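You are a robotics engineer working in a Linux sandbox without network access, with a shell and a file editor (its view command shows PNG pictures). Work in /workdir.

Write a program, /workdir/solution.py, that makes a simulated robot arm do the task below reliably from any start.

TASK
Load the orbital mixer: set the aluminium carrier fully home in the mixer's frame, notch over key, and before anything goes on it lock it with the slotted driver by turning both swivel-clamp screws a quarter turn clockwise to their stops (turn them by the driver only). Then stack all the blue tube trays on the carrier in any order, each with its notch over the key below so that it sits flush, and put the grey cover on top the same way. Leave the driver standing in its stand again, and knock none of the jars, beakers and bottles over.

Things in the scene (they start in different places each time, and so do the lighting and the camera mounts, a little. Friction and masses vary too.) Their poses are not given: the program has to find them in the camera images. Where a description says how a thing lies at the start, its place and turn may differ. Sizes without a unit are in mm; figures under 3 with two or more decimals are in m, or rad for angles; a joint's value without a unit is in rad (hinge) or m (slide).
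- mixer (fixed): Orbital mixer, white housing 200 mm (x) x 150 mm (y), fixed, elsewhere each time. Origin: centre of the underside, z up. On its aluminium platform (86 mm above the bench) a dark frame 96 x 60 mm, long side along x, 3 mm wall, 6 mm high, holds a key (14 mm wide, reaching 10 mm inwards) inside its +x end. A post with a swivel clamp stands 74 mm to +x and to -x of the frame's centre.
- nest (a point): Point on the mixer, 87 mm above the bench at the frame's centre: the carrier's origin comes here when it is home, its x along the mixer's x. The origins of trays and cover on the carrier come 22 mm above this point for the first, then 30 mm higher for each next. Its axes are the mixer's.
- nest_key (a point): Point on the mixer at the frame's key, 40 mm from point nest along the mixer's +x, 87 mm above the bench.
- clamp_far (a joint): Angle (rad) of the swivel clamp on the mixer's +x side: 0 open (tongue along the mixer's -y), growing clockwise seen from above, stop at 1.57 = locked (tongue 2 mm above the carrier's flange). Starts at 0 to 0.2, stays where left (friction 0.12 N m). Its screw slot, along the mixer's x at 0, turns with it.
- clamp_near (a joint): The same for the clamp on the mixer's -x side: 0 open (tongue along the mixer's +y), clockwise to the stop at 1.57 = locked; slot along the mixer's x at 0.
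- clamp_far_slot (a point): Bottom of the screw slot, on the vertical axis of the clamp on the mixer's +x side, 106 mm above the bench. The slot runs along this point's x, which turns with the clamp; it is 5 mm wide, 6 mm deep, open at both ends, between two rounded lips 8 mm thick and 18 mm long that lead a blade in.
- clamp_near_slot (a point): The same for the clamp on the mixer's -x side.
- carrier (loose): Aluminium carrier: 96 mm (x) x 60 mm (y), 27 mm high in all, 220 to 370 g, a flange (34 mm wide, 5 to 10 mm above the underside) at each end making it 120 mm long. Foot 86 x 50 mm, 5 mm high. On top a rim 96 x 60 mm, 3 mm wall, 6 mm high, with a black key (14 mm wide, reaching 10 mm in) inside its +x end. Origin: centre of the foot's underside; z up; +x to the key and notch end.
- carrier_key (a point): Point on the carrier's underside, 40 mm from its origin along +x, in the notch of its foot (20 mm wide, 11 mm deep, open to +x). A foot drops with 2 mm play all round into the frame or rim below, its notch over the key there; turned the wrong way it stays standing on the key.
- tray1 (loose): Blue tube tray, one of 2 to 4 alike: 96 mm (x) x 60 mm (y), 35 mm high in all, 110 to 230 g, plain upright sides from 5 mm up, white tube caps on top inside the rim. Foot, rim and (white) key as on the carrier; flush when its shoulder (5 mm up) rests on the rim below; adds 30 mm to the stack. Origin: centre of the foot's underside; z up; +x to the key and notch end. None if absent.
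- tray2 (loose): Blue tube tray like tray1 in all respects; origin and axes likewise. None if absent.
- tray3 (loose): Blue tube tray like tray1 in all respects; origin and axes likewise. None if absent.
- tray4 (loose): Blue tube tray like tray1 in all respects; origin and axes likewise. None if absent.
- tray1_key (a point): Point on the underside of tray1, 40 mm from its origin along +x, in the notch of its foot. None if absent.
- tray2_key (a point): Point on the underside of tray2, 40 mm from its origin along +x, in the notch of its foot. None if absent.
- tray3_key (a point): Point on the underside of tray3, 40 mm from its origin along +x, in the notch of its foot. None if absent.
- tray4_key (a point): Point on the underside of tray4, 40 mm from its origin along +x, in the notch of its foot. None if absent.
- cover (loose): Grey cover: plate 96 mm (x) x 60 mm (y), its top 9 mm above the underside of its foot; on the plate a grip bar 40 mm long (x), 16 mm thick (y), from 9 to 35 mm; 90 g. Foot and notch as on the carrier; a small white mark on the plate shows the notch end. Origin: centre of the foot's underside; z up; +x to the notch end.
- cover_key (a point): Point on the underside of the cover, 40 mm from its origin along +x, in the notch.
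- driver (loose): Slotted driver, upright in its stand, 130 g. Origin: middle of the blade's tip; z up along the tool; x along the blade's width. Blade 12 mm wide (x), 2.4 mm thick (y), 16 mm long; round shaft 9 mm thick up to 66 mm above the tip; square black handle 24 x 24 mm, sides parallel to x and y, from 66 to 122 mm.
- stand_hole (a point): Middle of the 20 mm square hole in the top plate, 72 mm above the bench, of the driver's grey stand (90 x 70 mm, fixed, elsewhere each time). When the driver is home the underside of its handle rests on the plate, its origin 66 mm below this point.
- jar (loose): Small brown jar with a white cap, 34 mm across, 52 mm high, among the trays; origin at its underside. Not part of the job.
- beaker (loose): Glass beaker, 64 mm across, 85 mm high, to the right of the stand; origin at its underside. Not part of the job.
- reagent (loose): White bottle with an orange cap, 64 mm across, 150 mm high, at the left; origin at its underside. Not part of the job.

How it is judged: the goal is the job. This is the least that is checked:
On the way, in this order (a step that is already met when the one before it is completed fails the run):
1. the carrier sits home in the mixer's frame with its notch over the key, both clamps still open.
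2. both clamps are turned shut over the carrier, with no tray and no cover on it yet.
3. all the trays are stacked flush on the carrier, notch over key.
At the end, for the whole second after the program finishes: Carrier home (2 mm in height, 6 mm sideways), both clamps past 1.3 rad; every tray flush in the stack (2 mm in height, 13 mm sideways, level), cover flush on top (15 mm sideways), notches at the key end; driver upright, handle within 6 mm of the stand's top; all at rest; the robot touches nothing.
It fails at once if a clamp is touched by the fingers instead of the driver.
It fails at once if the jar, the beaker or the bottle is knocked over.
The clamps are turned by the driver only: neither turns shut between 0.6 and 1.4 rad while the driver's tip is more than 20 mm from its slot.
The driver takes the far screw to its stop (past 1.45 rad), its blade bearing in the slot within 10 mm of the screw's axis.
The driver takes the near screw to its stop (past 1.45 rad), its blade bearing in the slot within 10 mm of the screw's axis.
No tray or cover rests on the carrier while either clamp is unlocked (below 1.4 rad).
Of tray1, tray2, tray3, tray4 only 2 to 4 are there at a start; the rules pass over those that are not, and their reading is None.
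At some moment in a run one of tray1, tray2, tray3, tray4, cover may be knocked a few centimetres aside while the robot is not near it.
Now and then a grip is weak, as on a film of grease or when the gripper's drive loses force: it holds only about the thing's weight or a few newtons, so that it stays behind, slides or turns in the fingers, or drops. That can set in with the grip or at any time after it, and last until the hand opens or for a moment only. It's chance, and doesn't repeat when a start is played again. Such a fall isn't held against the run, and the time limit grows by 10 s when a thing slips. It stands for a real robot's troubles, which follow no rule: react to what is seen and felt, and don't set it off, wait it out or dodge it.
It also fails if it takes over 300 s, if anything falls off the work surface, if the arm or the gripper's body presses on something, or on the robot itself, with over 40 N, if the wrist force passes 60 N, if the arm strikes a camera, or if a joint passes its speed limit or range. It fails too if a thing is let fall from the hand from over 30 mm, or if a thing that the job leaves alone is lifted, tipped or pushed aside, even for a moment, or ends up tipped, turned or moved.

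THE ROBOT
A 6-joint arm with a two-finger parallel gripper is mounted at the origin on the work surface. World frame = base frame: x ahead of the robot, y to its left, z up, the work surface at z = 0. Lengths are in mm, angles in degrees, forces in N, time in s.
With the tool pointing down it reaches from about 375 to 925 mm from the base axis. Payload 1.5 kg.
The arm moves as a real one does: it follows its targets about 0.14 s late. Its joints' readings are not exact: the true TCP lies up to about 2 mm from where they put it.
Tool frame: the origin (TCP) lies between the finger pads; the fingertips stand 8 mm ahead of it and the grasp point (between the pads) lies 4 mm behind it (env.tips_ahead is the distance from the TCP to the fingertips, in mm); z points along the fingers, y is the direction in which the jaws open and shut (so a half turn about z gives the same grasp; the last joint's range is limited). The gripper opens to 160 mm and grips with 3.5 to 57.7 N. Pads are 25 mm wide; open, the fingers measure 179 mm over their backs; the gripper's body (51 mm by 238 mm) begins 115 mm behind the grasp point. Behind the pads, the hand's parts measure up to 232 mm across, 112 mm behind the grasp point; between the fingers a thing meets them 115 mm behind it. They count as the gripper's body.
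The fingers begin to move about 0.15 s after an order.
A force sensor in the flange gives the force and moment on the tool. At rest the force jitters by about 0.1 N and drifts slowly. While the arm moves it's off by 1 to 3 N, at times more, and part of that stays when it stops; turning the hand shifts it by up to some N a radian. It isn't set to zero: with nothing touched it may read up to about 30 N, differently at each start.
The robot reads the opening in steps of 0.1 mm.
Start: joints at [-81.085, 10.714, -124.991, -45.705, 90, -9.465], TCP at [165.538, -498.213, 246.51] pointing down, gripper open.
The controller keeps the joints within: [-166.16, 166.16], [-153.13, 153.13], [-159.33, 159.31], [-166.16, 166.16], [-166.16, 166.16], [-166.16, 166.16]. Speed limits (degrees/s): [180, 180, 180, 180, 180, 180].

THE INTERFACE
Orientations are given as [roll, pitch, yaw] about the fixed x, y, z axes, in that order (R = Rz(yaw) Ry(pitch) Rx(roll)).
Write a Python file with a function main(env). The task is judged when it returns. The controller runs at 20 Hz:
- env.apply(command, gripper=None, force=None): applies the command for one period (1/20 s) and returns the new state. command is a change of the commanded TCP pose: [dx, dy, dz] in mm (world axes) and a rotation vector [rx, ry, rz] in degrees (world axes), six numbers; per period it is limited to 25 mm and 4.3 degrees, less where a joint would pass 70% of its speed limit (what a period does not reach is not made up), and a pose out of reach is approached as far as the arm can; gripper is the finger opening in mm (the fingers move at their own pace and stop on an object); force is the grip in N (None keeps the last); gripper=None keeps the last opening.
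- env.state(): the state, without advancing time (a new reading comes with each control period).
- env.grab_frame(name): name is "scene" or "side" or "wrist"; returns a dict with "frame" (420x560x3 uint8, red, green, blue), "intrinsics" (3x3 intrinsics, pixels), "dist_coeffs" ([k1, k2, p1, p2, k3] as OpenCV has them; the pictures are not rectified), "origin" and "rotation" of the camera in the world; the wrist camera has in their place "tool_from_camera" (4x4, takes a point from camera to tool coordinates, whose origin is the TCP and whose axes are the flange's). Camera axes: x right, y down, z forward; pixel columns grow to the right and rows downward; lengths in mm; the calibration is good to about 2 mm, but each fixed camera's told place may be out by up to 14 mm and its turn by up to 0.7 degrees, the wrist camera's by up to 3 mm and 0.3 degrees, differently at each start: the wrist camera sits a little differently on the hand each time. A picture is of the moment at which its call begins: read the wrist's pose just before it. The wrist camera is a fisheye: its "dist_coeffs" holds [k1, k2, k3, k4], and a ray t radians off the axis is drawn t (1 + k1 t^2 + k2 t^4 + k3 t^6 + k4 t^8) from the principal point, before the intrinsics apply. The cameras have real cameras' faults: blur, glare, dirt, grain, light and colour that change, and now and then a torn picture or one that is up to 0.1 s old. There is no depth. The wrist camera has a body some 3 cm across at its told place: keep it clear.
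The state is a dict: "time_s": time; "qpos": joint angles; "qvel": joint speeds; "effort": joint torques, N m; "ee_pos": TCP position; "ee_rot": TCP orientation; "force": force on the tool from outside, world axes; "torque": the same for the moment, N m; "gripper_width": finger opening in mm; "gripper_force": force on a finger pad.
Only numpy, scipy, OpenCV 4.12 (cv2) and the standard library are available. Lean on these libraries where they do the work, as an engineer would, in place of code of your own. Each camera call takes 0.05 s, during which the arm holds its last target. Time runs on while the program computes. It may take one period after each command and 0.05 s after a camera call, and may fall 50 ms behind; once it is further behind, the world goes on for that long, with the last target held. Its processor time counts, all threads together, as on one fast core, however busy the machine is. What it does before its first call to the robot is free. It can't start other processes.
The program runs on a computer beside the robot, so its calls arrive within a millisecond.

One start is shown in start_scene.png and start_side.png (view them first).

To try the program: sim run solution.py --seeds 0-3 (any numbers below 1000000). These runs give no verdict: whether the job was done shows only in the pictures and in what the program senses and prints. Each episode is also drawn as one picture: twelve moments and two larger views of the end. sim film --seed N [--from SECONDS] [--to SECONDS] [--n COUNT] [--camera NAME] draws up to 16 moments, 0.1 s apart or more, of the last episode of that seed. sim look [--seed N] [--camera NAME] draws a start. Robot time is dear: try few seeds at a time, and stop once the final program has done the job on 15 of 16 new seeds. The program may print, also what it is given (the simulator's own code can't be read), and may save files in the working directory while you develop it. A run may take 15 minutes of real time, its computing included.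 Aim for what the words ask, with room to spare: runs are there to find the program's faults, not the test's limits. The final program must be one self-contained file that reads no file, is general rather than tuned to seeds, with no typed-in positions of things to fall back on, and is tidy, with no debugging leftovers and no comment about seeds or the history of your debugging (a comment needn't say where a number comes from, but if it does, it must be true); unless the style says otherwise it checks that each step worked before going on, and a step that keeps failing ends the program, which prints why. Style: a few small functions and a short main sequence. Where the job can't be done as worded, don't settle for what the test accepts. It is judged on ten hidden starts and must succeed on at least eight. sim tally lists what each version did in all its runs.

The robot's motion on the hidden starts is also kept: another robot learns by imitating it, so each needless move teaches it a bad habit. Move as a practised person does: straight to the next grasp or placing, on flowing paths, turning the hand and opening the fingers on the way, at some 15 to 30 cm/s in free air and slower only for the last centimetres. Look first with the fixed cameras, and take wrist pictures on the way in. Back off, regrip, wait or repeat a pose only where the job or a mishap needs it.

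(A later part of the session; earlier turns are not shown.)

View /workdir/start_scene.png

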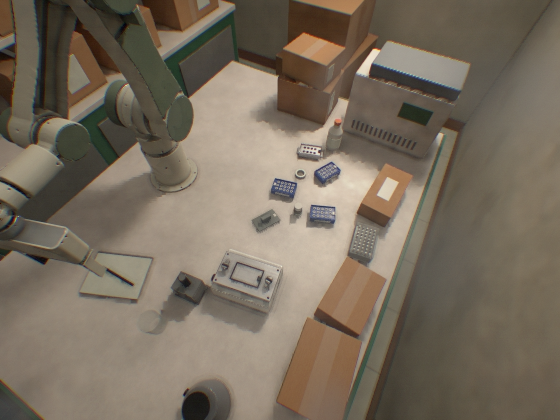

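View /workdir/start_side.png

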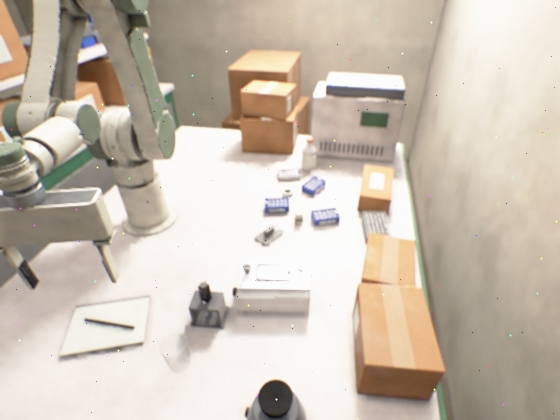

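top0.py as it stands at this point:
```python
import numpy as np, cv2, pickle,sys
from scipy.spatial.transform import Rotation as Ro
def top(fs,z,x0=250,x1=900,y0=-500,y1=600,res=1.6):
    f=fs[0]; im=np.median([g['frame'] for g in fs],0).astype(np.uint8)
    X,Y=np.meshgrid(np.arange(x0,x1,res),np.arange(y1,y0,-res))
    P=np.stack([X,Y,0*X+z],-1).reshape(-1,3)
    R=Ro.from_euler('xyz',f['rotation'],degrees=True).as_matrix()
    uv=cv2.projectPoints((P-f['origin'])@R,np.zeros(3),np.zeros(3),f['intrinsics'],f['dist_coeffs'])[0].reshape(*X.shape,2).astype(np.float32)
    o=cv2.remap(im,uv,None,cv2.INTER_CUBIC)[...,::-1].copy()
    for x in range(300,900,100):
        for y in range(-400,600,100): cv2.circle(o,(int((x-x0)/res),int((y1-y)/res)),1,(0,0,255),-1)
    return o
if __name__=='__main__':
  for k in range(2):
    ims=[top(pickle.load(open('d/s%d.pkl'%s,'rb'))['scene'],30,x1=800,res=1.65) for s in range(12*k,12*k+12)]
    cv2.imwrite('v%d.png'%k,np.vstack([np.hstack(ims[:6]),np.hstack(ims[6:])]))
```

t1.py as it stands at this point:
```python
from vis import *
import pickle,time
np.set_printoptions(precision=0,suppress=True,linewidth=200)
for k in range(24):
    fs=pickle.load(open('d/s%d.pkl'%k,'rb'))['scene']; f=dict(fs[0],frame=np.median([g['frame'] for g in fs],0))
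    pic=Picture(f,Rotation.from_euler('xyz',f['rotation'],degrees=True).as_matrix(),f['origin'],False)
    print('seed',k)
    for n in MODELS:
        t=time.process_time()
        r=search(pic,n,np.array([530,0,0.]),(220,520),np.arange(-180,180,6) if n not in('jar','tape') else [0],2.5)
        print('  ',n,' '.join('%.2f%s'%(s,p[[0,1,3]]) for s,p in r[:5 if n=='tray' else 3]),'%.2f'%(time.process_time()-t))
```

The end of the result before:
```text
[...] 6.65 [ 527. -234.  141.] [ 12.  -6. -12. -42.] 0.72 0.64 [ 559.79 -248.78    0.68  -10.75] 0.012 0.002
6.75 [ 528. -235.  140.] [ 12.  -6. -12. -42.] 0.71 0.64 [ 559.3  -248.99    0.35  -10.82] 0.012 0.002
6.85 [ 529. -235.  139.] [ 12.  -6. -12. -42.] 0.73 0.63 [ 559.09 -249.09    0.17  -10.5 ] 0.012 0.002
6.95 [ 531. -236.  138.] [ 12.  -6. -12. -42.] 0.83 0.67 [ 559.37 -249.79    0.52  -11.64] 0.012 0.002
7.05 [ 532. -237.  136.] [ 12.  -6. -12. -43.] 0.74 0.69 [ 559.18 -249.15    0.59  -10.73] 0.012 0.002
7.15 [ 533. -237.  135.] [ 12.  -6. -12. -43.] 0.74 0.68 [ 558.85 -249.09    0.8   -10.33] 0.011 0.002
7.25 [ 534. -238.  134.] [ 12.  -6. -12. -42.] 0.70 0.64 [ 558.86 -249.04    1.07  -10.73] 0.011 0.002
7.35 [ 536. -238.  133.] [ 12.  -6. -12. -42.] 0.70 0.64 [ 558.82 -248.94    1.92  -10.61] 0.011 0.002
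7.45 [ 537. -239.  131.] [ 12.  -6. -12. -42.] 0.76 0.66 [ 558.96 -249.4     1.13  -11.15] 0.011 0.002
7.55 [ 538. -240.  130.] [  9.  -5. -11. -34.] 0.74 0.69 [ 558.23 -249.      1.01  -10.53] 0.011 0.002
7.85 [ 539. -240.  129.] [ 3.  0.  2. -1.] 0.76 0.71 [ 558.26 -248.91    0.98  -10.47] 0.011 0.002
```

```bash
cd /workdir; df -h . | tail -1; cat > a.py <<'E'
"""Load the orbital mixer: seat the carrier, lock both clamps, stack the trays, put the cover on.

A pose is (x, y, z, yaw) in mm and degrees; the hand always points down.  The scene camera finds
everything roughly, the wrist camera measures it on the way in, and every landing is felt for.
"""
import cv2
import numpy as np
from scipy.spatial.transform import Rotation

cv2.setNumThreads(1)


class Failure(Exception):
    """A step of the job could not be done."""


# ---------------------------------------------------------------------------- geometry

def turn(yaw):
    c, s = np.cos(np.radians(yaw)), np.sin(np.radians(yaw))
    return np.array([[c, -s, 0], [s, c, 0], [0, 0, 1]])


def wrap(angle):
    return (angle + 180) % 360 - 180


def minus(a, b):
    return np.r_[np.subtract(a[:3], b[:3]), wrap(a[3] - b[3])]


def compose(a, b):
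    """The pose b, given in the frame of a, in the frame that a is given in."""
    return np.r_[a[:3] + turn(a[3]) @ b[:3], a[3] + b[3]]


def invert(a):
    return -np.r_[turn(-a[3]) @ a[:3], a[3]]


def up(height):
    return np.array([0, 0, height, 0.0])


def apart(a, b):
    return np.hypot(a[0] - b[0], a[1] - b[1])


# ---------------------------------------------------------------------------- what things look like
# A model is a table of edge points: x, y, z, outward normal (2), sign (+1: brighter outside,
# -1: darker outside) and when the edge shows (always, or as its wall faces the camera or not).
ALWAYS, FRONT, BACK = 0, 1, -1


def ring(x, y, z, radius, sign, n=8, shows=ALWAYS):
    a = np.arange(n) * 2 * np.pi / n
    return [(x + radius * c, y + radius * s, z, c, s, sign, shows) for c, s in zip(np.cos(a), np.sin(a))]


def rectangle(x, z, length, width, sign, pitch=6, shows=ALWAYS):
    def along(size):
        n = int(size / pitch)
        return (np.arange(n) + 0.5 - n / 2) * size / (n + 1)
    ends = [(x + s * length / 2, v, z, s, 0, sign, shows) for s in (-1, 1) for v in along(width)]
    return ends + [(x + u, s * width / 2, z, 0, s, sign, shows) for s in (-1, 1) for u in along(length)]


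def dots(xs, ys, z, radius, sign):
    return [p for x in xs for y in ys for p in ring(x, y, z, radius, sign)]


def dark_block(length, width, bottom, top, pitch):
    return rectangle(0, top, length, width, 1, pitch, BACK) + rectangle(0, bottom, length, width, 1, pitch, FRONT)


MODELS = {kind: np.array(edges, float) for kind, edges in {
    "nest": rectangle(0, 2, 97, 61, 1) + [p for p in rectangle(0, 2, 89, 53, -1) if p[0] < 44 or abs(p[1]) > 9]
    + [p for p in rectangle(40, 2, 10, 14, 1, 3) if p[3] < 1] + dots((-88, 88), (-46.7, 46.7), -0.5, 3, 1),
    "carrier": dots((-28, -12, 4, 20), (-12, 12), 21.4, 5, 1) + rectangle(40, 26, 10, 14, 1, 2.5),
    "tray": dots(np.arange(-2, 3) * 15.6 - 3, (-16.5, 0, 16.5), 31, 6.3, -1) + rectangle(40, 35, 10, 14, -1, 3)
    + dark_block(96, 60, 5, 35, 4),
    "cover": dark_block(96, 60, 5, 9, 6) + rectangle(39, 9, 9, 14, -1, 2),
    "stand": rectangle(0, 72, 80, 58, 1, 4, BACK) + rectangle(0, 2, 90, 70, 1, 8, FRONT),
    "jar": ring(0, 0, 52, 16, -1, 16) + ring(0, 0, 30, 17, -1, 24, FRONT) + ring(0, 0, 10, 17, 1, 24, FRONT),
    "tape": ring(0, 0, 18, 13, 1, 16) + ring(0, 0, 18, 23, -1, 16, BACK) + ring(0, 0, 18, 23, -1, 16, FRONT),
    "bottle": ring(0, 0, 145, 16, -1, 24),
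}.items()}


# ---------------------------------------------------------------------------- vision

class Picture:
    """A camera frame with its place; `blind` lists boxes (in the frame of `hand`) that block the view."""

    def __init__(self, shot, rot, origin, hand=None, blind=()):
        self.rgb = shot["frame"].astype(np.float32)
        self.grey = np.sqrt(cv2.transform(self.rgb, np.array([[0.5, 0.5, 0]])) + 4)
        self.lens = shot["intrinsics"], shot["dist_coeffs"]
        self.rot, self.origin, self.hand, self.blind = rot, origin, hand, blind

    def project(self, points):
        local = ((points - self.origin) @ self.rot).reshape(-1, 1, 3)
        local[..., 2] = np.maximum(local[..., 2], 1)
        camera = cv2 if self.hand is None else cv2.fisheye
        return camera.projectPoints(local, np.zeros(3), np.zeros(3), *self.lens)[0].reshape(*points.shape[:-1], 2)

    def edges(self, kind, pose):
        """The model's edge points in view, their normals (to the bright side), and the share not hidden."""
        m, rot = MODELS[kind], turn(pose[3])
        points, normals = m[:, :3] @ rot.T + pose[:3], m[:, 3:5] @ rot[:, :2].T
        shown = m[:, 6] * np.sum((self.origin - points) * normals, 1) >= 0
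        free = shown.copy()
        if self.blind:
            back = turn(self.hand[3])
            eye, rays = (self.origin - self.hand[:3]) @ back, (points - self.origin) @ back + 1e-9
            cuts = (np.array(self.blind)[:, :, None] - eye) / rays
            enter, leave = cuts.min(1).max(2), cuts.max(1).min(2)
            free &= ~np.any((enter < leave) & (enter < 1) & (leave > 0), 0)
        return points[free], (normals * m[:, 5:6])[free], free.sum() / shown.sum()

    def plan(self, image, corner, size, z, cell):
        """The image as seen from straight above, true to scale at height z."""
        x, y = np.meshgrid(*(c + cell * (8 * np.arange(n // 8) + 3.5) for c, n in zip(corner, size)))
        pixels = self.project(np.dstack([x, y, np.full_like(x, z)])).astype(np.float32)
        return cv2.remap(image, cv2.resize(pixels, size), None, cv2.INTER_CUBIC, borderMode=cv2.BORDER_REPLICATE)


def search(pic, kind, centre, reach, yaws, image=None, cell=2.5):
    """Match the model's edge directions within `reach` of `centre`: (score, pose) pairs, best first."""
    m = MODELS[kind]
    z = centre[2] + np.median(m[:, 2])
    half = int((np.hypot(m[:, 0], m[:, 1]).max() + 0.7 * np.abs(m[:, 2] + centre[2] - z).max()) / cell) + 2
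    size = tuple(8 * int(np.ceil((r / cell + half) / 4)) for r in reach)
    corner = centre[:2] - cell * np.array(size) / 2
    plan = cv2.GaussianBlur(pic.plan(pic.grey if image is None else image, corner, size, z, cell), (0, 0), 0.7)
    slope = np.dstack([cv2.Sobel(plan, -1, 1, 0), cv2.Sobel(plan, -1, 0, 1)])
    steepness = np.linalg.norm(slope, axis=2, keepdims=True)
    slope /= np.hypot(steepness, 3 * np.percentile(steepness, 25) + 0.3)
    scores = []
    for yaw in yaws:
        points, normals, _ = pic.edges(kind, np.r_[centre[:3], yaw])
        flat = pic.origin + (points - pic.origin) * (z - pic.origin[2]) / (points[:, 2:] - pic.origin[2])
        col, row = np.clip(np.rint((flat[:, :2] - centre[:2]) / cell).astype(int) + half, 0, 2 * half).T
        stamp = np.zeros((2 * half + 1, 2 * half + 1, 2), np.float32)
        np.add.at(stamp, (row, col), normals[:, :2] / max(len(points), 1))
        scores.append(cv2.matchTemplate(slope, stamp, cv2.TM_CCORR))
    best, which = np.max(scores, 0), np.argmax(scores, 0)
    peaks = np.argwhere(best == cv2.dilate(best, np.ones((15, 15))))
    found = [(best[r, c], np.r_[corner + cell * (np.array([c, r]) + half), centre[2], yaws[which[r, c]]])
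             for r, c in peaks]
    return sorted(found, key=lambda f: -f[0])


def fit(pic, kind, pose):
    """Pull the model's edges onto the picture's: pose, its covariance, and the share of edges that agree."""
    pose = np.array(pose, float)
    for span in (4, 2.5, 2, 2):
        points, normals, _ = pic.edges(kind, pose)
        if len(points) < 20:
            return pose, None, 0
        steps = np.linspace(-span - 0.5, span + 0.5, int(4 * span) + 3)
        at, ahead = pic.project(np.stack([points, points + normals]))
        pixels = at[:, None] + (ahead - at)[:, None] * steps[:, None]
        profile = cv2.remap(pic.grey, pixels.astype(np.float32), None, cv2.INTER_CUBIC).astype(float)
        slope = np.maximum(profile[:, 2:] - profile[:, :-2], 1e-4)
        offset = slope ** 4 @ steps[1:-1] / np.sum(slope ** 4, 1)
        strength = slope.max(1)
        weight = strength ** 2 / (strength ** 2 + (0.25 * np.percentile(strength, 75)) ** 2 + 0.03 ** 2)
        rays = points - pic.origin
        # Unknowns: x, y, z, yaw, and how far bright areas bleed into dark ones.
        rows = np.c_[normals[:, :2], -np.sum(normals * rays, 1) / rays[:, 2],
                     np.radians(np.cross(points - pose[:3], normals)[:, 2]), np.ones(len(points))]
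        change = np.zeros(5)
        for scale in (span, span / 2, span / 3):
            weighted = rows.T * weight / (1 + ((offset - rows @ change) / scale) ** 2)
            cov = np.linalg.inv(weighted @ rows + np.diag([0.01, 0.01, 0.02, 0.01, 1]))
            change = cov @ weighted @ offset
        pose += change[:4]
    return pose, cov[:4, :4], np.mean(weight * (np.abs(offset - rows @ change) < 0.8))


class Thing:
    """Something with a pose: in the world or, if it is held, in the frame of the hand."""

    def __init__(self, kind, pose, held=False):
        self.kind, self.held, self.pose = kind, held, np.array(pose, float)
        self.expected = self.pose.copy()
        self.sightings = []


BENCH, BENCH_REACH = np.array([540, 0, 0.0]), (210, 520)
ALL_ROUND = np.arange(-180, 180, 6)
NEST_HEIGHT = 87
KEEP_OFF = {"nest": 120, "tray": 62, "carrier": 62, "cover": 60, "stand": 80, "tape": 30, "jar": 25, "bottle": 50}


def scene_picture(env):
    shots = [env.grab_frame("scene") for _ in range(3)]
    shot = dict(shots[0], frame=np.median([s["frame"] for s in shots], 0))
    return Picture(shot, Rotation.from_euler("xyz", shot["rotation"], degrees=True).as_matrix(), shot["origin"])


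def find(pic, kind, known, count=1, least=0.5):
    """Up to `count` things of a kind on the bench, clear of those already known."""
    red, green, blue = cv2.split(pic.rgb)
    image = 15 * (red - green) / (red + green + blue + 30) if kind == "bottle" else None
    centre = BENCH + [0, 60 * (kind == "bottle"), NEST_HEIGHT * (kind == "nest")]
    yaws = [0] if kind in ("jar", "tape", "bottle") else ALL_ROUND
    found = []
    for score, pose in search(pic, kind, centre, BENCH_REACH, yaws, image):
        if score > least and len(found) < count and all(apart(pose, t.pose) > KEEP_OFF[t.kind] for t in known + found):
            found.append(Thing(kind, pose)); found[-1].score = score
    return found
E
cat > t1.py <<'E'
from a import *
import pickle,time,sys
from top0 import top
np.set_printoptions(precision=0,suppress=True,linewidth=200)
class E:
    def __init__(s,fs): s.fs=list(fs)
    def grab_frame(s,n): return s.fs.pop()
ims=[]
for k in range(24):
    fs=pickle.load(open('d/s%d.pkl'%k,'rb'))['scene']
    pic=scene_picture(E(fs)); known=[]; t=time.process_time(); o=''
    for kind,n,c in [('nest',1,2),('tray',4,5),('carrier',1,2),('cover',1,2),('stand',1,2),('bottle',1,2),('tape',1,2),('jar',1,3)]:
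        f=find(pic,kind,known,c,0.3); o+=' %s '%kind+','.join('%.0f'%(100*x.score) for x in f)
        known+=[x for x in f[:n] if kind!='tray' or x.score>.6]
    d={t.kind:t for t in known}
    print(k,o,'%.1f'%(time.process_time()-t),d['stand'].pose,compose(invert(d['carrier'].pose),d['bottle'].pose)[:2], [int(min(apart(d[q].pose,t.pose) for t in known if t.kind in('tray','cover','carrier'))) for q in('jar','tape','nest')])
    im=np.clip(pic.rgb[...,::-1]*170/np.median(pic.rgb[150:300,200:350]),0,255).astype(np.uint8); im=cv2.resize(im,None,fx=2,fy=2,interpolation=cv2.INTER_CUBIC)
    for t in known:
        for p in pic.project(pic.edges(t.kind,t.pose)[0]): cv2.circle(im,tuple(np.rint(p*2+.5).astype(int)),0,(0,0,255) if t.kind!='jar' else (0,255,0),-1)
    ims.append(im[200:690,290:790])
for j in range(2): cv2.imwrite('v%d.png'%j,np.vstack([np.hstack(ims[i:i+4]) for i in range(12*j,12*j+12,4)]))
E
python3 t1.py
```

View /workdir/v0.png

View /workdir/v1.png

```text
/dev/vda        252G  2.2G   79G   3% /
0  nest 63,46 tray 73,69,68,67,39 carrier 84,45 cover 77,62 stand 75,73 bottle 76,69 tape 84,42 jar 46,41,41 2.3 [ 515.   90.    0. -150.] [-79. 140.] [401, 111, 205]
1  nest 82,39 tray 85,78,73,52,37 carrier 93,44 cover 82,62 stand 85,80 bottle 94,66 tape 62,36 jar 58,58,51 2.3 [ 448. -360.    0. -180.] [  2. 151.] [495, 98, 196]
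2  nest 91,41 tray 82,81,78,49,40 carrier 92,41 cover 91,54 stand 75,64 bottle 95,85 tape 72,43 jar 62,61,47 2.3 [ 480. -392.    0.  -12.] [101. 116.] [86, 99, 222]
3  nest 58,36 tray 86,77,74,46,42 carrier 91,48 cover 83,63 stand 80,80 bottle 86,81 tape 96,41 jar 55,50,49 2.3 [ 468. -345.    0.  -12.] [ 44. 111.] [91, 95, 238]
4  nest 89,39 tray 89,76,72,70,41 carrier 90,46 cover 95,61 stand 69,66 bottle 71,64 tape 79,36 jar 74,43,41 2.3 [ 555.  462.    0. -144.] [ 430. -707.] [79, 110, 256]
5  nest 92,47 tray 83,80,72,67,43 carrier 94,43 cover 77,61 stand 74,73 bottle 89,67 tape 59,42 jar 65,46,41 2.3 [ 402. -422.    0.  -12.] [161.  74.] [100, 105, 231]
6  nest 62,37 tray 87,77,73,72,43 carrier 92,48 cover 94,68 stand 78,68 bottle 91,68 tape 67,45 jar 64,56,42 2.4 [ 502. -368.    0.   -6.] [167.  83.] [95, 105, 186]
7  nest 77,44 tray 88,84,78,74,43 carrier 92,47 cover 92,63 stand 72,72 bottle 89,67 tape 73,34 jar 59,53,43 2.3 [ 402. -385.    0. -180.] [-53. 138.] [89, 128, 202]
8  nest 75,37 tray 85,78,78,69,46 carrier 92,43 cover 94,60 stand 76,66 bottle 88,71 tape 79,39 jar 70,56,51 2.4 [ 730. -208.    0.  -84.] [-113.  245.] [101, 86, 238]
9  nest 76,49 tray 69,68,47,41,32 carrier 87,45 cover 96,60 stand 77,71 bottle 88,77 tape 79,35 jar 68,53,32 2.4 [ 465. -478.    0.  -78.] [104. 141.] [136, 97, 391]
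10  nest 63,43 tray 84,81,79,69,44 carrier 91,42 cover 92,65 stand 81,73 bottle 63,62 tape 75,36 jar 73,48,45 2.5 [505. 478.   0. -66.] [-220. -720.] [110, 107, 185]
11  nest 92,34 tray 78,73,43,39,34 carrier 96,45 cover 95,62 stand 70,66 bottle 64,63 tape 73,38 jar 63,46,40 2.3 [555. 498.   0. -96.] [282. 236.] [170, 100, 353]
12  nest 63,44 tray 84,81,71,50,41 carrier 94,52 cover 93,68 stand 81,76 bottle 92,66 tape 95,42 jar 77,49,38 2.2 [ 648. -520.    0.  -60.] [-34. 186.] [117, 101, 306]
13  nest 92,43 tray 78,73,52,44,38 carrier 92,42 cover 93,58 stand 84,73 bottle 91,66 tape 82,48 jar 72,55,37 2.4 [ 460. -355.    0.  -12.] [-25. 199.] [119, 76, 175]
14  nest 85,40 tray 85,85,75,71,47 carrier 92,45 cover 93,58 stand 70,65 bottle 85,62 tape 82,40 jar 72,40,39 2.3 [ 465. -385.    0. -180.] [-155.  173.] [84, 115, 286]
15  nest 85,34 tray 91,83,73,44,34 carrier 92,48 cover 96,57 stand 77,72 bottle 93,66 tape 90,37 jar 72,66,38 2.3 [ 408. -388.    0.   -6.] [105. 140.] [91, 108, 220]
16  nest 79,35 tray 88,74,71,45,35 carrier 92,51 cover 95,55 stand 76,59 bottle 91,63 tape 96,41 jar 78,47,44 2.2 [ 460. -430.    0. -180.] [200.  81.] [123, 147, 215]
17  nest 70,60 tray 77,68,53,45,42 carrier 89,53 cover 91,61 stand 96,78 bottle 93,64 tape 54,45 jar 66,61,58 2.2 [505. 132.   0. -24.] [  72. -159.] [467, 110, 293]
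18  nest 87,37 tray 90,86,75,69,40 carrier 85,46 cover 95,59 stand 70,69 bottle 95,65 tape 84,46 jar 51,49,39 2.3 [ 455. -392.    0. -180.] [-38. 145.] [97, 124, 183]
19  nest 95,36 tray 87,78,75,41,36 carrier 95,41 cover 93,58 stand 82,63 bottle 90,63 tape 97,37 jar 75,51,47 2.3 [ 470. -408.    0. -180.] [102. 118.] [113, 142, 205]
20  nest 76 tray 85,74,44,34,31 carrier 94,46 cover 95,58 stand 67,64 bottle 94,67 tape 61,36 jar 66,40,36 2.3 [ 705. -225.    0.  -96.] [ 46. 231.] [115, 104, 211]
21  nest 89,32 tray 84,75,40,36,33 carrier 83,42 cover 92,59 stand 79,69 bottle 89,51 tape 70,32 jar 43,40,36 2.3 [ 352. -342.    0. -108.] [ 35. 240.] [66, 110, 215]
22  nest 83,36 tray 77,76,70,67,45 carrier 92,50 cover 94,59 stand 79,71 bottle 93,73 tape 88,38 jar 60,54,45 2.4 [ 380. -365.    0.  -90.] [145. 130.] [511, 88, 224]
23  nest 89,40 tray 89,80,79,69,54 carrier 96,50 cover 96,63 stand 69,65 bottle 76,65 tape 96,39 jar 83,60,43 2.4 [415. 512.   0. -66.] [ 306. -718.] [100, 105, 235]
```

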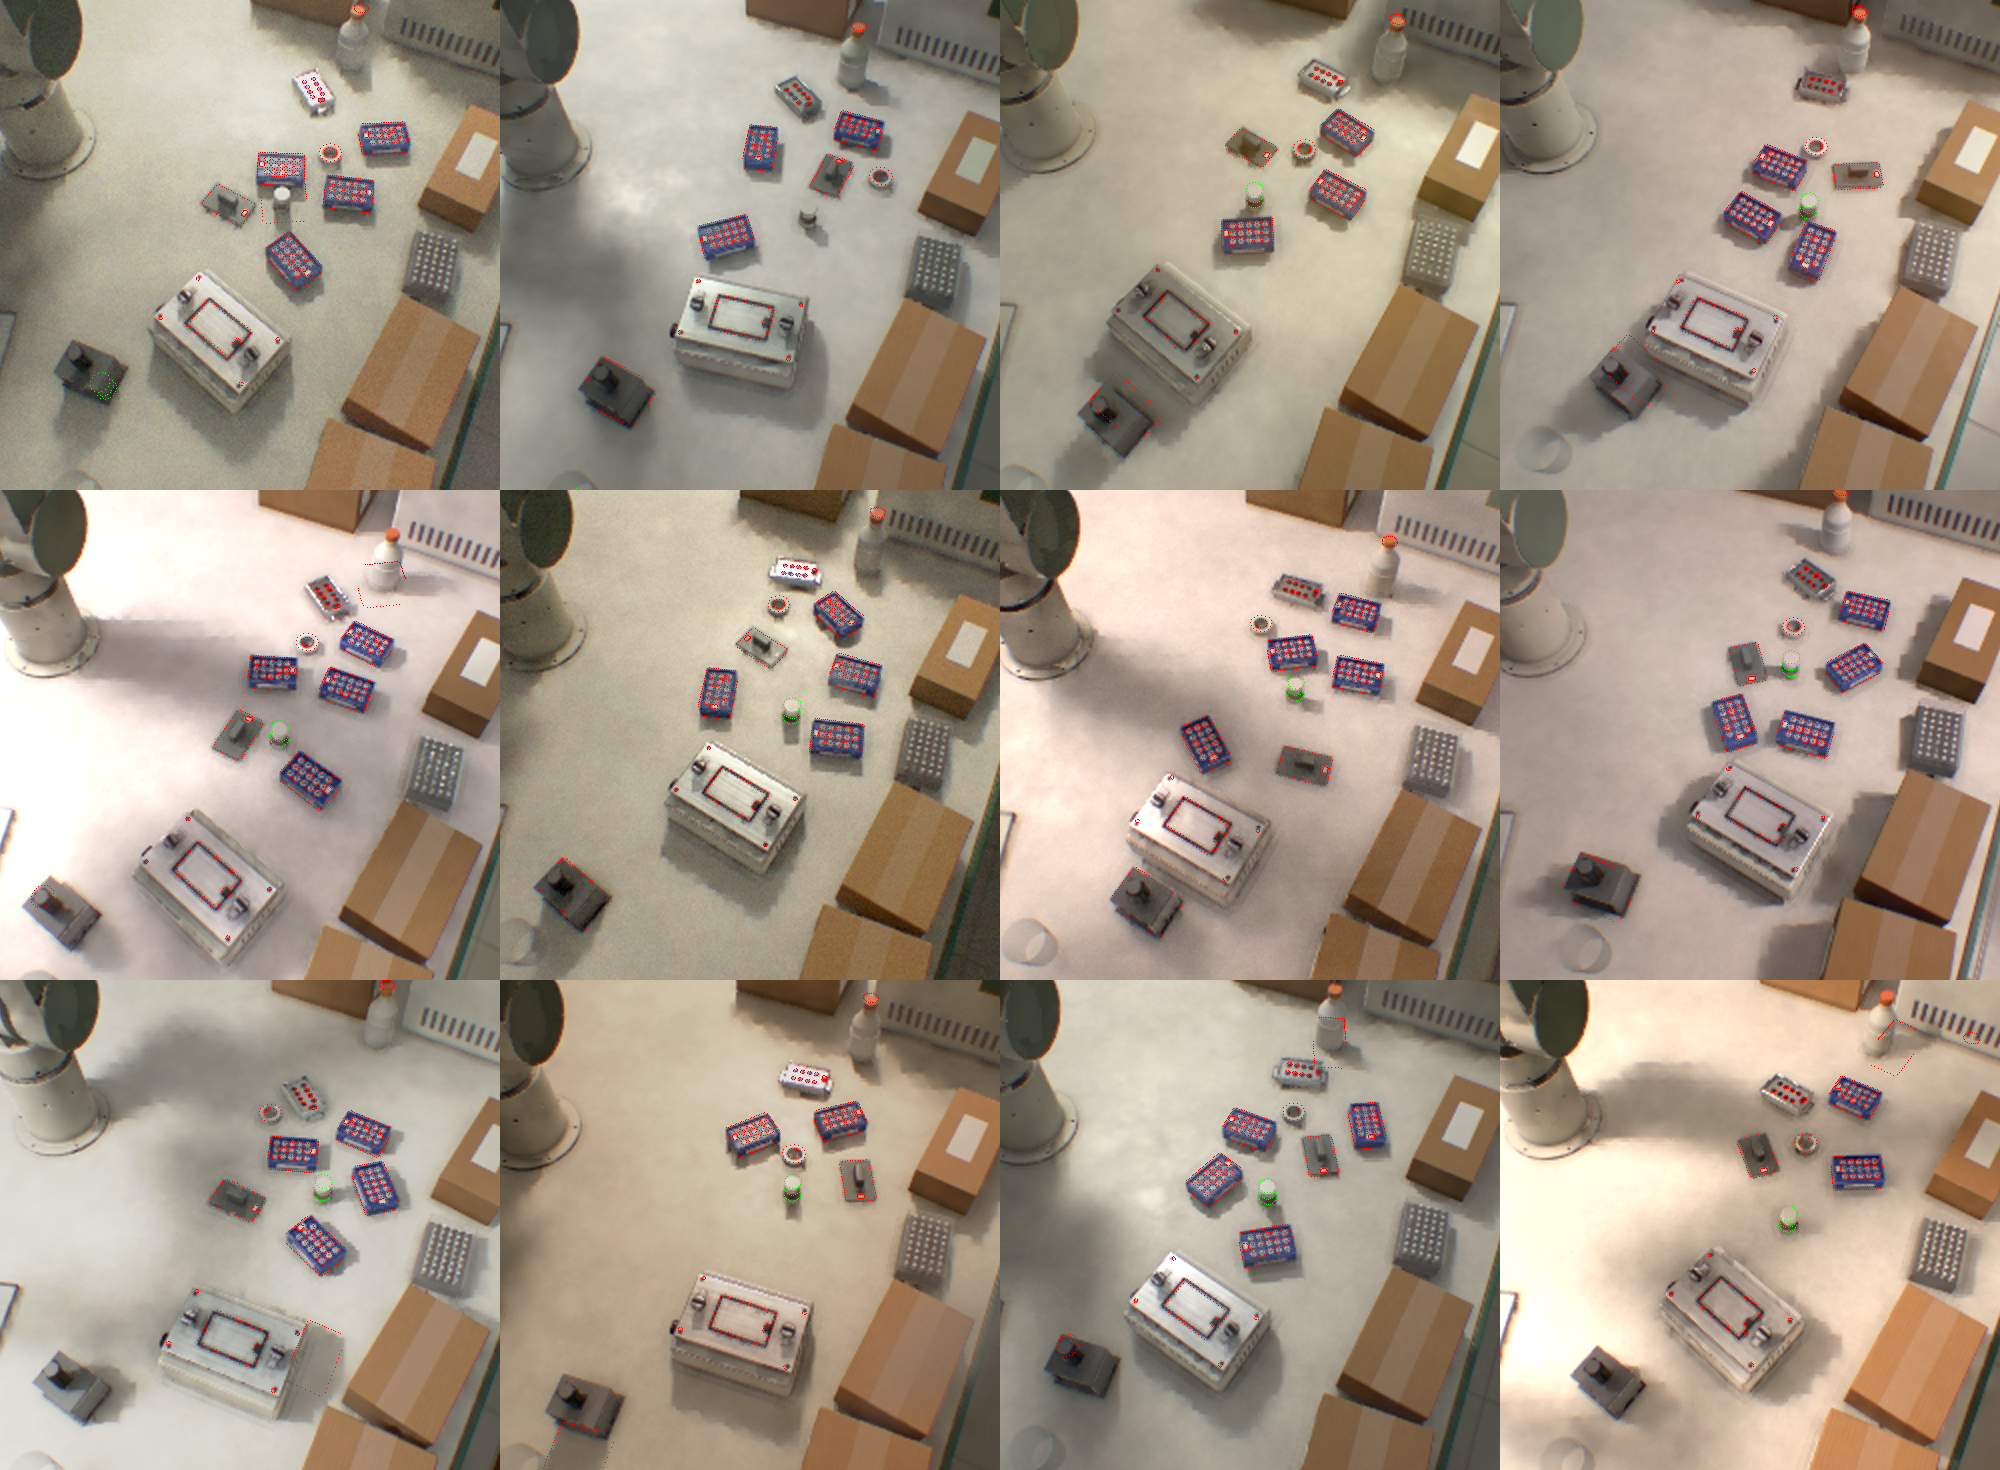

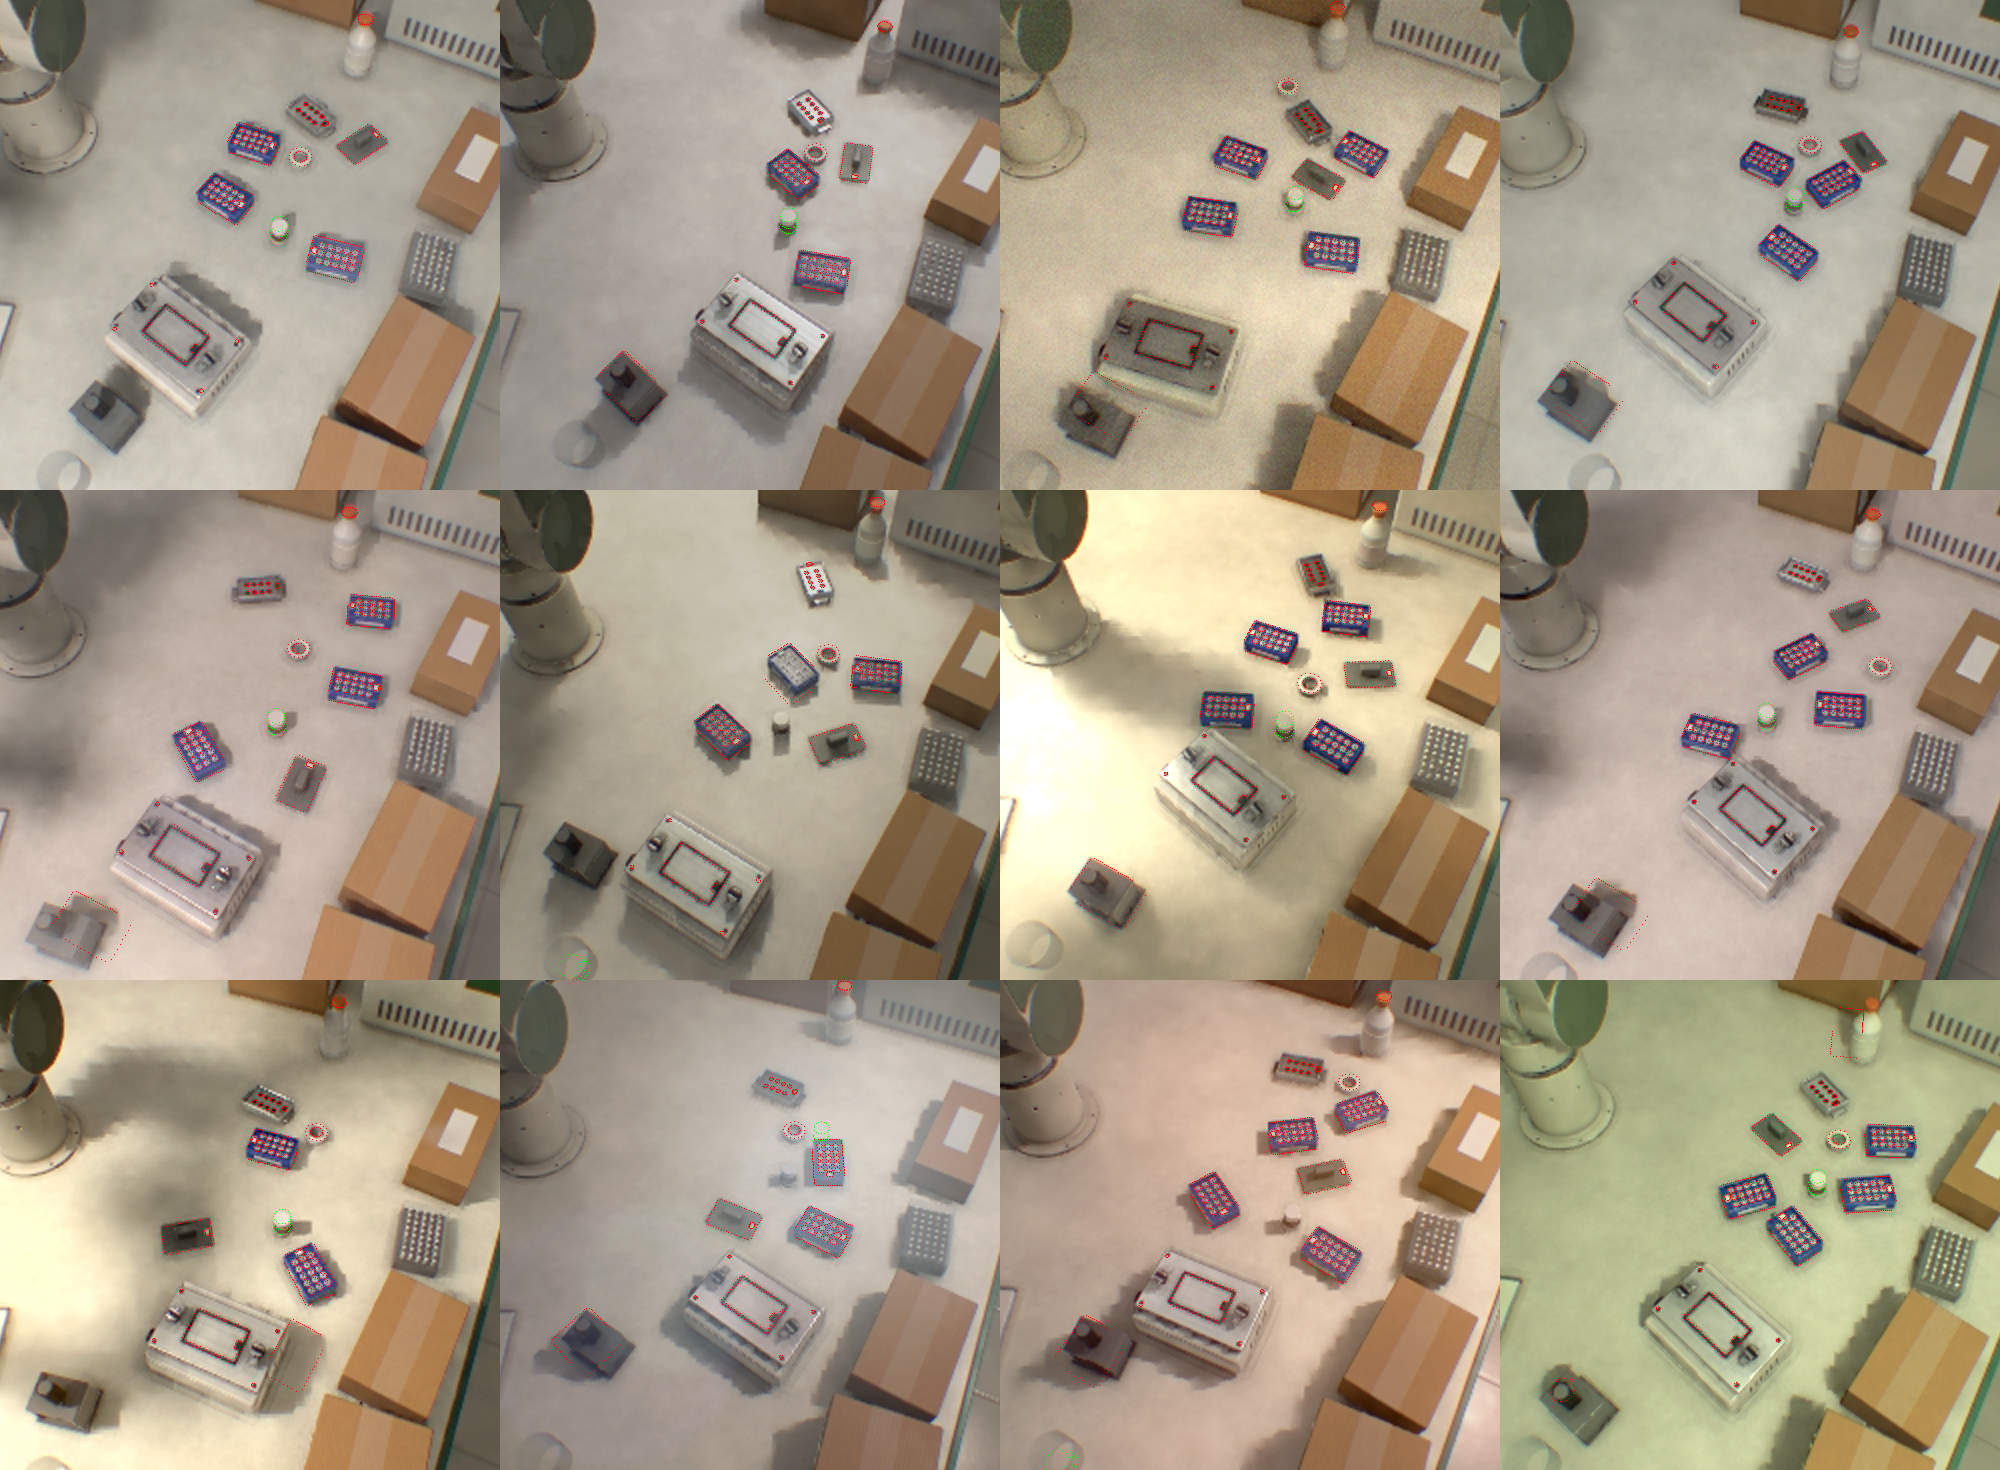

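```bash
cd /workdir; python3 - <<'E'
s=open('a.py').read()
s=s.replace('''def search(pic, kind, centre, reach, yaws, image=None, cell=2.5):''','''def search(pic, kind, centre, reach, yaws, cell=2.5):''')
s=s.replace('''    plan = cv2.GaussianBlur(pic.plan(pic.grey if image is None else image, corner, size, z, cell), (0, 0), 0.7)
''','''    plan = pic.plan(pic.redness() if kind == "bottle" else pic.grey, corner, size, z, cell)
    plan = cv2.GaussianBlur(plan / np.percentile(plan, 70), (0, 0), 0.7)
''')
s=s.replace("3 * np.percentile(steepness, 25) + 0.3)","3 * np.percentile(steepness, 25) + FAINT.get(kind, 0.025))")
s=s.replace('''}.items()}

''','''}.items()}
FAINT = {"stand": 0.8, "bottle": 0.5}  # edges weaker than this count for less: these two are told by their contrast

''',1)
s=s.replace('''    def project(self''','''    def redness(self):
        return (self.rgb[..., 0] + 20) / (self.rgb[..., 1] + 20)

    def blueness(self, pose):
        """How much bluer a tray-sized patch is than what lies around it."""
        patch = self.plan(self.rgb, pose[:2] - 80, (64, 64), pose[2] + 30, 2.5) + 20
        blue = np.log(patch[..., 2] / patch[..., :2].mean(2))
        return np.percentile(blue[20:44, 20:44], 60) - np.percentile(blue, 30)

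    def project(self''')
s=s[:s.index('def find(')]+'''def find(pic, kind, known, count=1):
    """Up to `count` things of a kind on the bench, clear of those already known."""
    centre = BENCH + [0, 60 * (kind == "bottle"), NEST_HEIGHT * (kind == "nest")]
    found = []
    for score, pose in search(pic, kind, centre, BENCH_REACH, [0] if kind in ROUND else ALL_ROUND):
        if score < 0.3 or len(found) == count:
            break
        if any(apart(pose, t.pose) < KEEP_OFF[t.kind] for t in known + found):
            continue
        if kind == "tray" and pic.blueness(pose) < 0.1 and score < 0.65:
            continue
        if kind == "jar" and all(apart(pose, t.pose) > 230 for t in known if t.kind == "tray"):
            continue
        found.append(Thing(kind, pose)); found[-1].score = score
    return found
'''
s=s.replace('NEST_HEIGHT = 87','ROUND = ("jar", "tape", "bottle")\nNEST_HEIGHT = 87').replace('"tray": 62,','"tray": 62,')
open('a.py','w').write(s)
s=open('t1.py').read()
s=s.replace("find(pic,kind,known,c,0.3)","find(pic,kind,known,c)").replace(" if kind!='tray' or x.score>.6","").replace("'%.0f'%(100*x.score)","'%.0f'%(100*x.score)+('(%.2f)'%pic.blueness(x.pose) if kind=='tray' else '')").replace("('tray',4,5)","('tray',4,6)")
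open('t1.py','w').write(s)
E
python3 t1.py
```

```text
0  nest 63,45 tray 73(0.25),69(0.24),67(0.14),67(0.24) carrier 84,45 cover 77,62 stand 37,35 bottle 49,37 tape 84,41 jar 40,33,32 2.2 [ 512.   90.    0. -150.] [-80. 137.] [121, 111, 205]
1  nest 82,39 tray 85(0.25),78(0.25),73(0.31) carrier 93,44 cover 82,62 stand 39 bottle 74,32 tape 62,36 jar 57,51,48 2.1 [ 445. -362.    0. -180.] [  2. 151.] [127, 98, 196]
2  nest 91,41 tray 82(0.20),81(0.13),78(0.15) carrier 92,40 cover 91,54 stand 31 bottle 71,41 tape 72,42 jar 62,60,46 2.1 [ 475. -410.    0.   -6.] [103. 116.] [86, 99, 222]
3  nest 58,36 tray 86(0.28),77(0.32),74(0.27) carrier 91,48 cover 82,62 stand 43,30 bottle 72,39 tape 96,40 jar 54,50,43 2.2 [ 488.   75.    0. -180.] [ 44. 111.] [91, 95, 238]
4  nest 89,39 tray 89(0.32),76(0.33),72(0.32),70(0.29) carrier 90,46 cover 95,61 stand 33 bottle 77,35 tape 79,36 jar 74,43,41 2.3 [ 380. -435.    0. -180.] [  6. 140.] [79, 110, 256]
5  nest 92,47 tray 83(0.26),80(0.28),72(0.21),67(0.23),43(0.15) carrier 94,43 cover 76,60 stand 38,34 bottle 67,37 tape 59,41 jar 65,45,41 2.4 [ 402. -422.    0.  -12.] [160.  56.] [100, 105, 231]
6  nest 62,37 tray 87(0.26),77(0.31),73(0.29),72(0.30) carrier 92,48 cover 94,68 stand 35 bottle 74,43 tape 67,45 jar 64,42,36 2.2 [ 502. -368.    0.   -6.] [167.  83.] [95, 105, 186]
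7  nest 77,44 tray 89(0.29),84(0.34),78(0.31),74(0.34) carrier 92,48 cover 93,63 stand 41 bottle 69,34 tape 73,35 jar 60,44,37 2.1 [ 402. -380.    0. -174.] [-53. 138.] [89, 128, 202]
8  nest 75,37 tray 85(0.27),78(0.30),78(0.31),69(0.31) carrier 92,42 cover 94,59 stand 30 bottle 72,36 tape 78,39 jar 69,50,49 2.2 [ 422. -438.    0. -180.] [-110.  245.] [101, 86, 238]
9  nest 76,49 tray 69(0.20),68(0.11),46(0.17) carrier 45,44 cover 59,57 stand 36,31 bottle 62,37 tape 34,33 jar 68,45,32 2.2 [ 472.  125.    0. -132.] [ 376. -103.] [143, 333, 390]
10  nest 63,42 tray 83(0.31),80(0.30),79(0.21),69(0.25) carrier 91,42 cover 91,64 stand 34 bottle 80 tape 75,36 jar 73,44,44 2.3 [ 400. -368.    0. -174.] [ 42. 139.] [110, 107, 185]
11  nest 92,34 tray 78(0.39),73(0.37) carrier 96,45 cover 95,62 stand 45 bottle 74,38 tape 73,38 jar 64,37,36 2.2 [ 430. -400.    0.   -6.] [ 81. 257.] [170, 100, 353]
12  nest 63,44 tray 84(0.22),81(0.34),71(0.32) carrier 93,51 cover 93,68 stand 34 bottle 77,34 tape 95,42 jar 77,38,35 2.3 [ 472. -420.    0.   -6.] [-34. 186.] [117, 101, 306]
13  nest 92,43 tray 78(0.23),73(0.17) carrier 92,41 cover 93,58 stand 47 bottle 73,37 tape 81,47 jar 71,35,34 2.3 [ 460. -358.    0.  -12.] [-25. 199.] [119, 76, 175]
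Traceback (most recent call last):
  File "/workdir/t1.py", line 16, in <module>
    print(k,o,'%.1f'%(time.process_time()-t),d['stand'].pose,compose(invert(d['carrier'].pose),d['bottle'].pose)[:2], [int(min(apart(d[q].pose,t.pose) for t in known if t.kind in('tray','cover','carrier'))) for q in('jar','tape','nest')])
                                             ~^^^^^^^^^
KeyError: 'stand'
```

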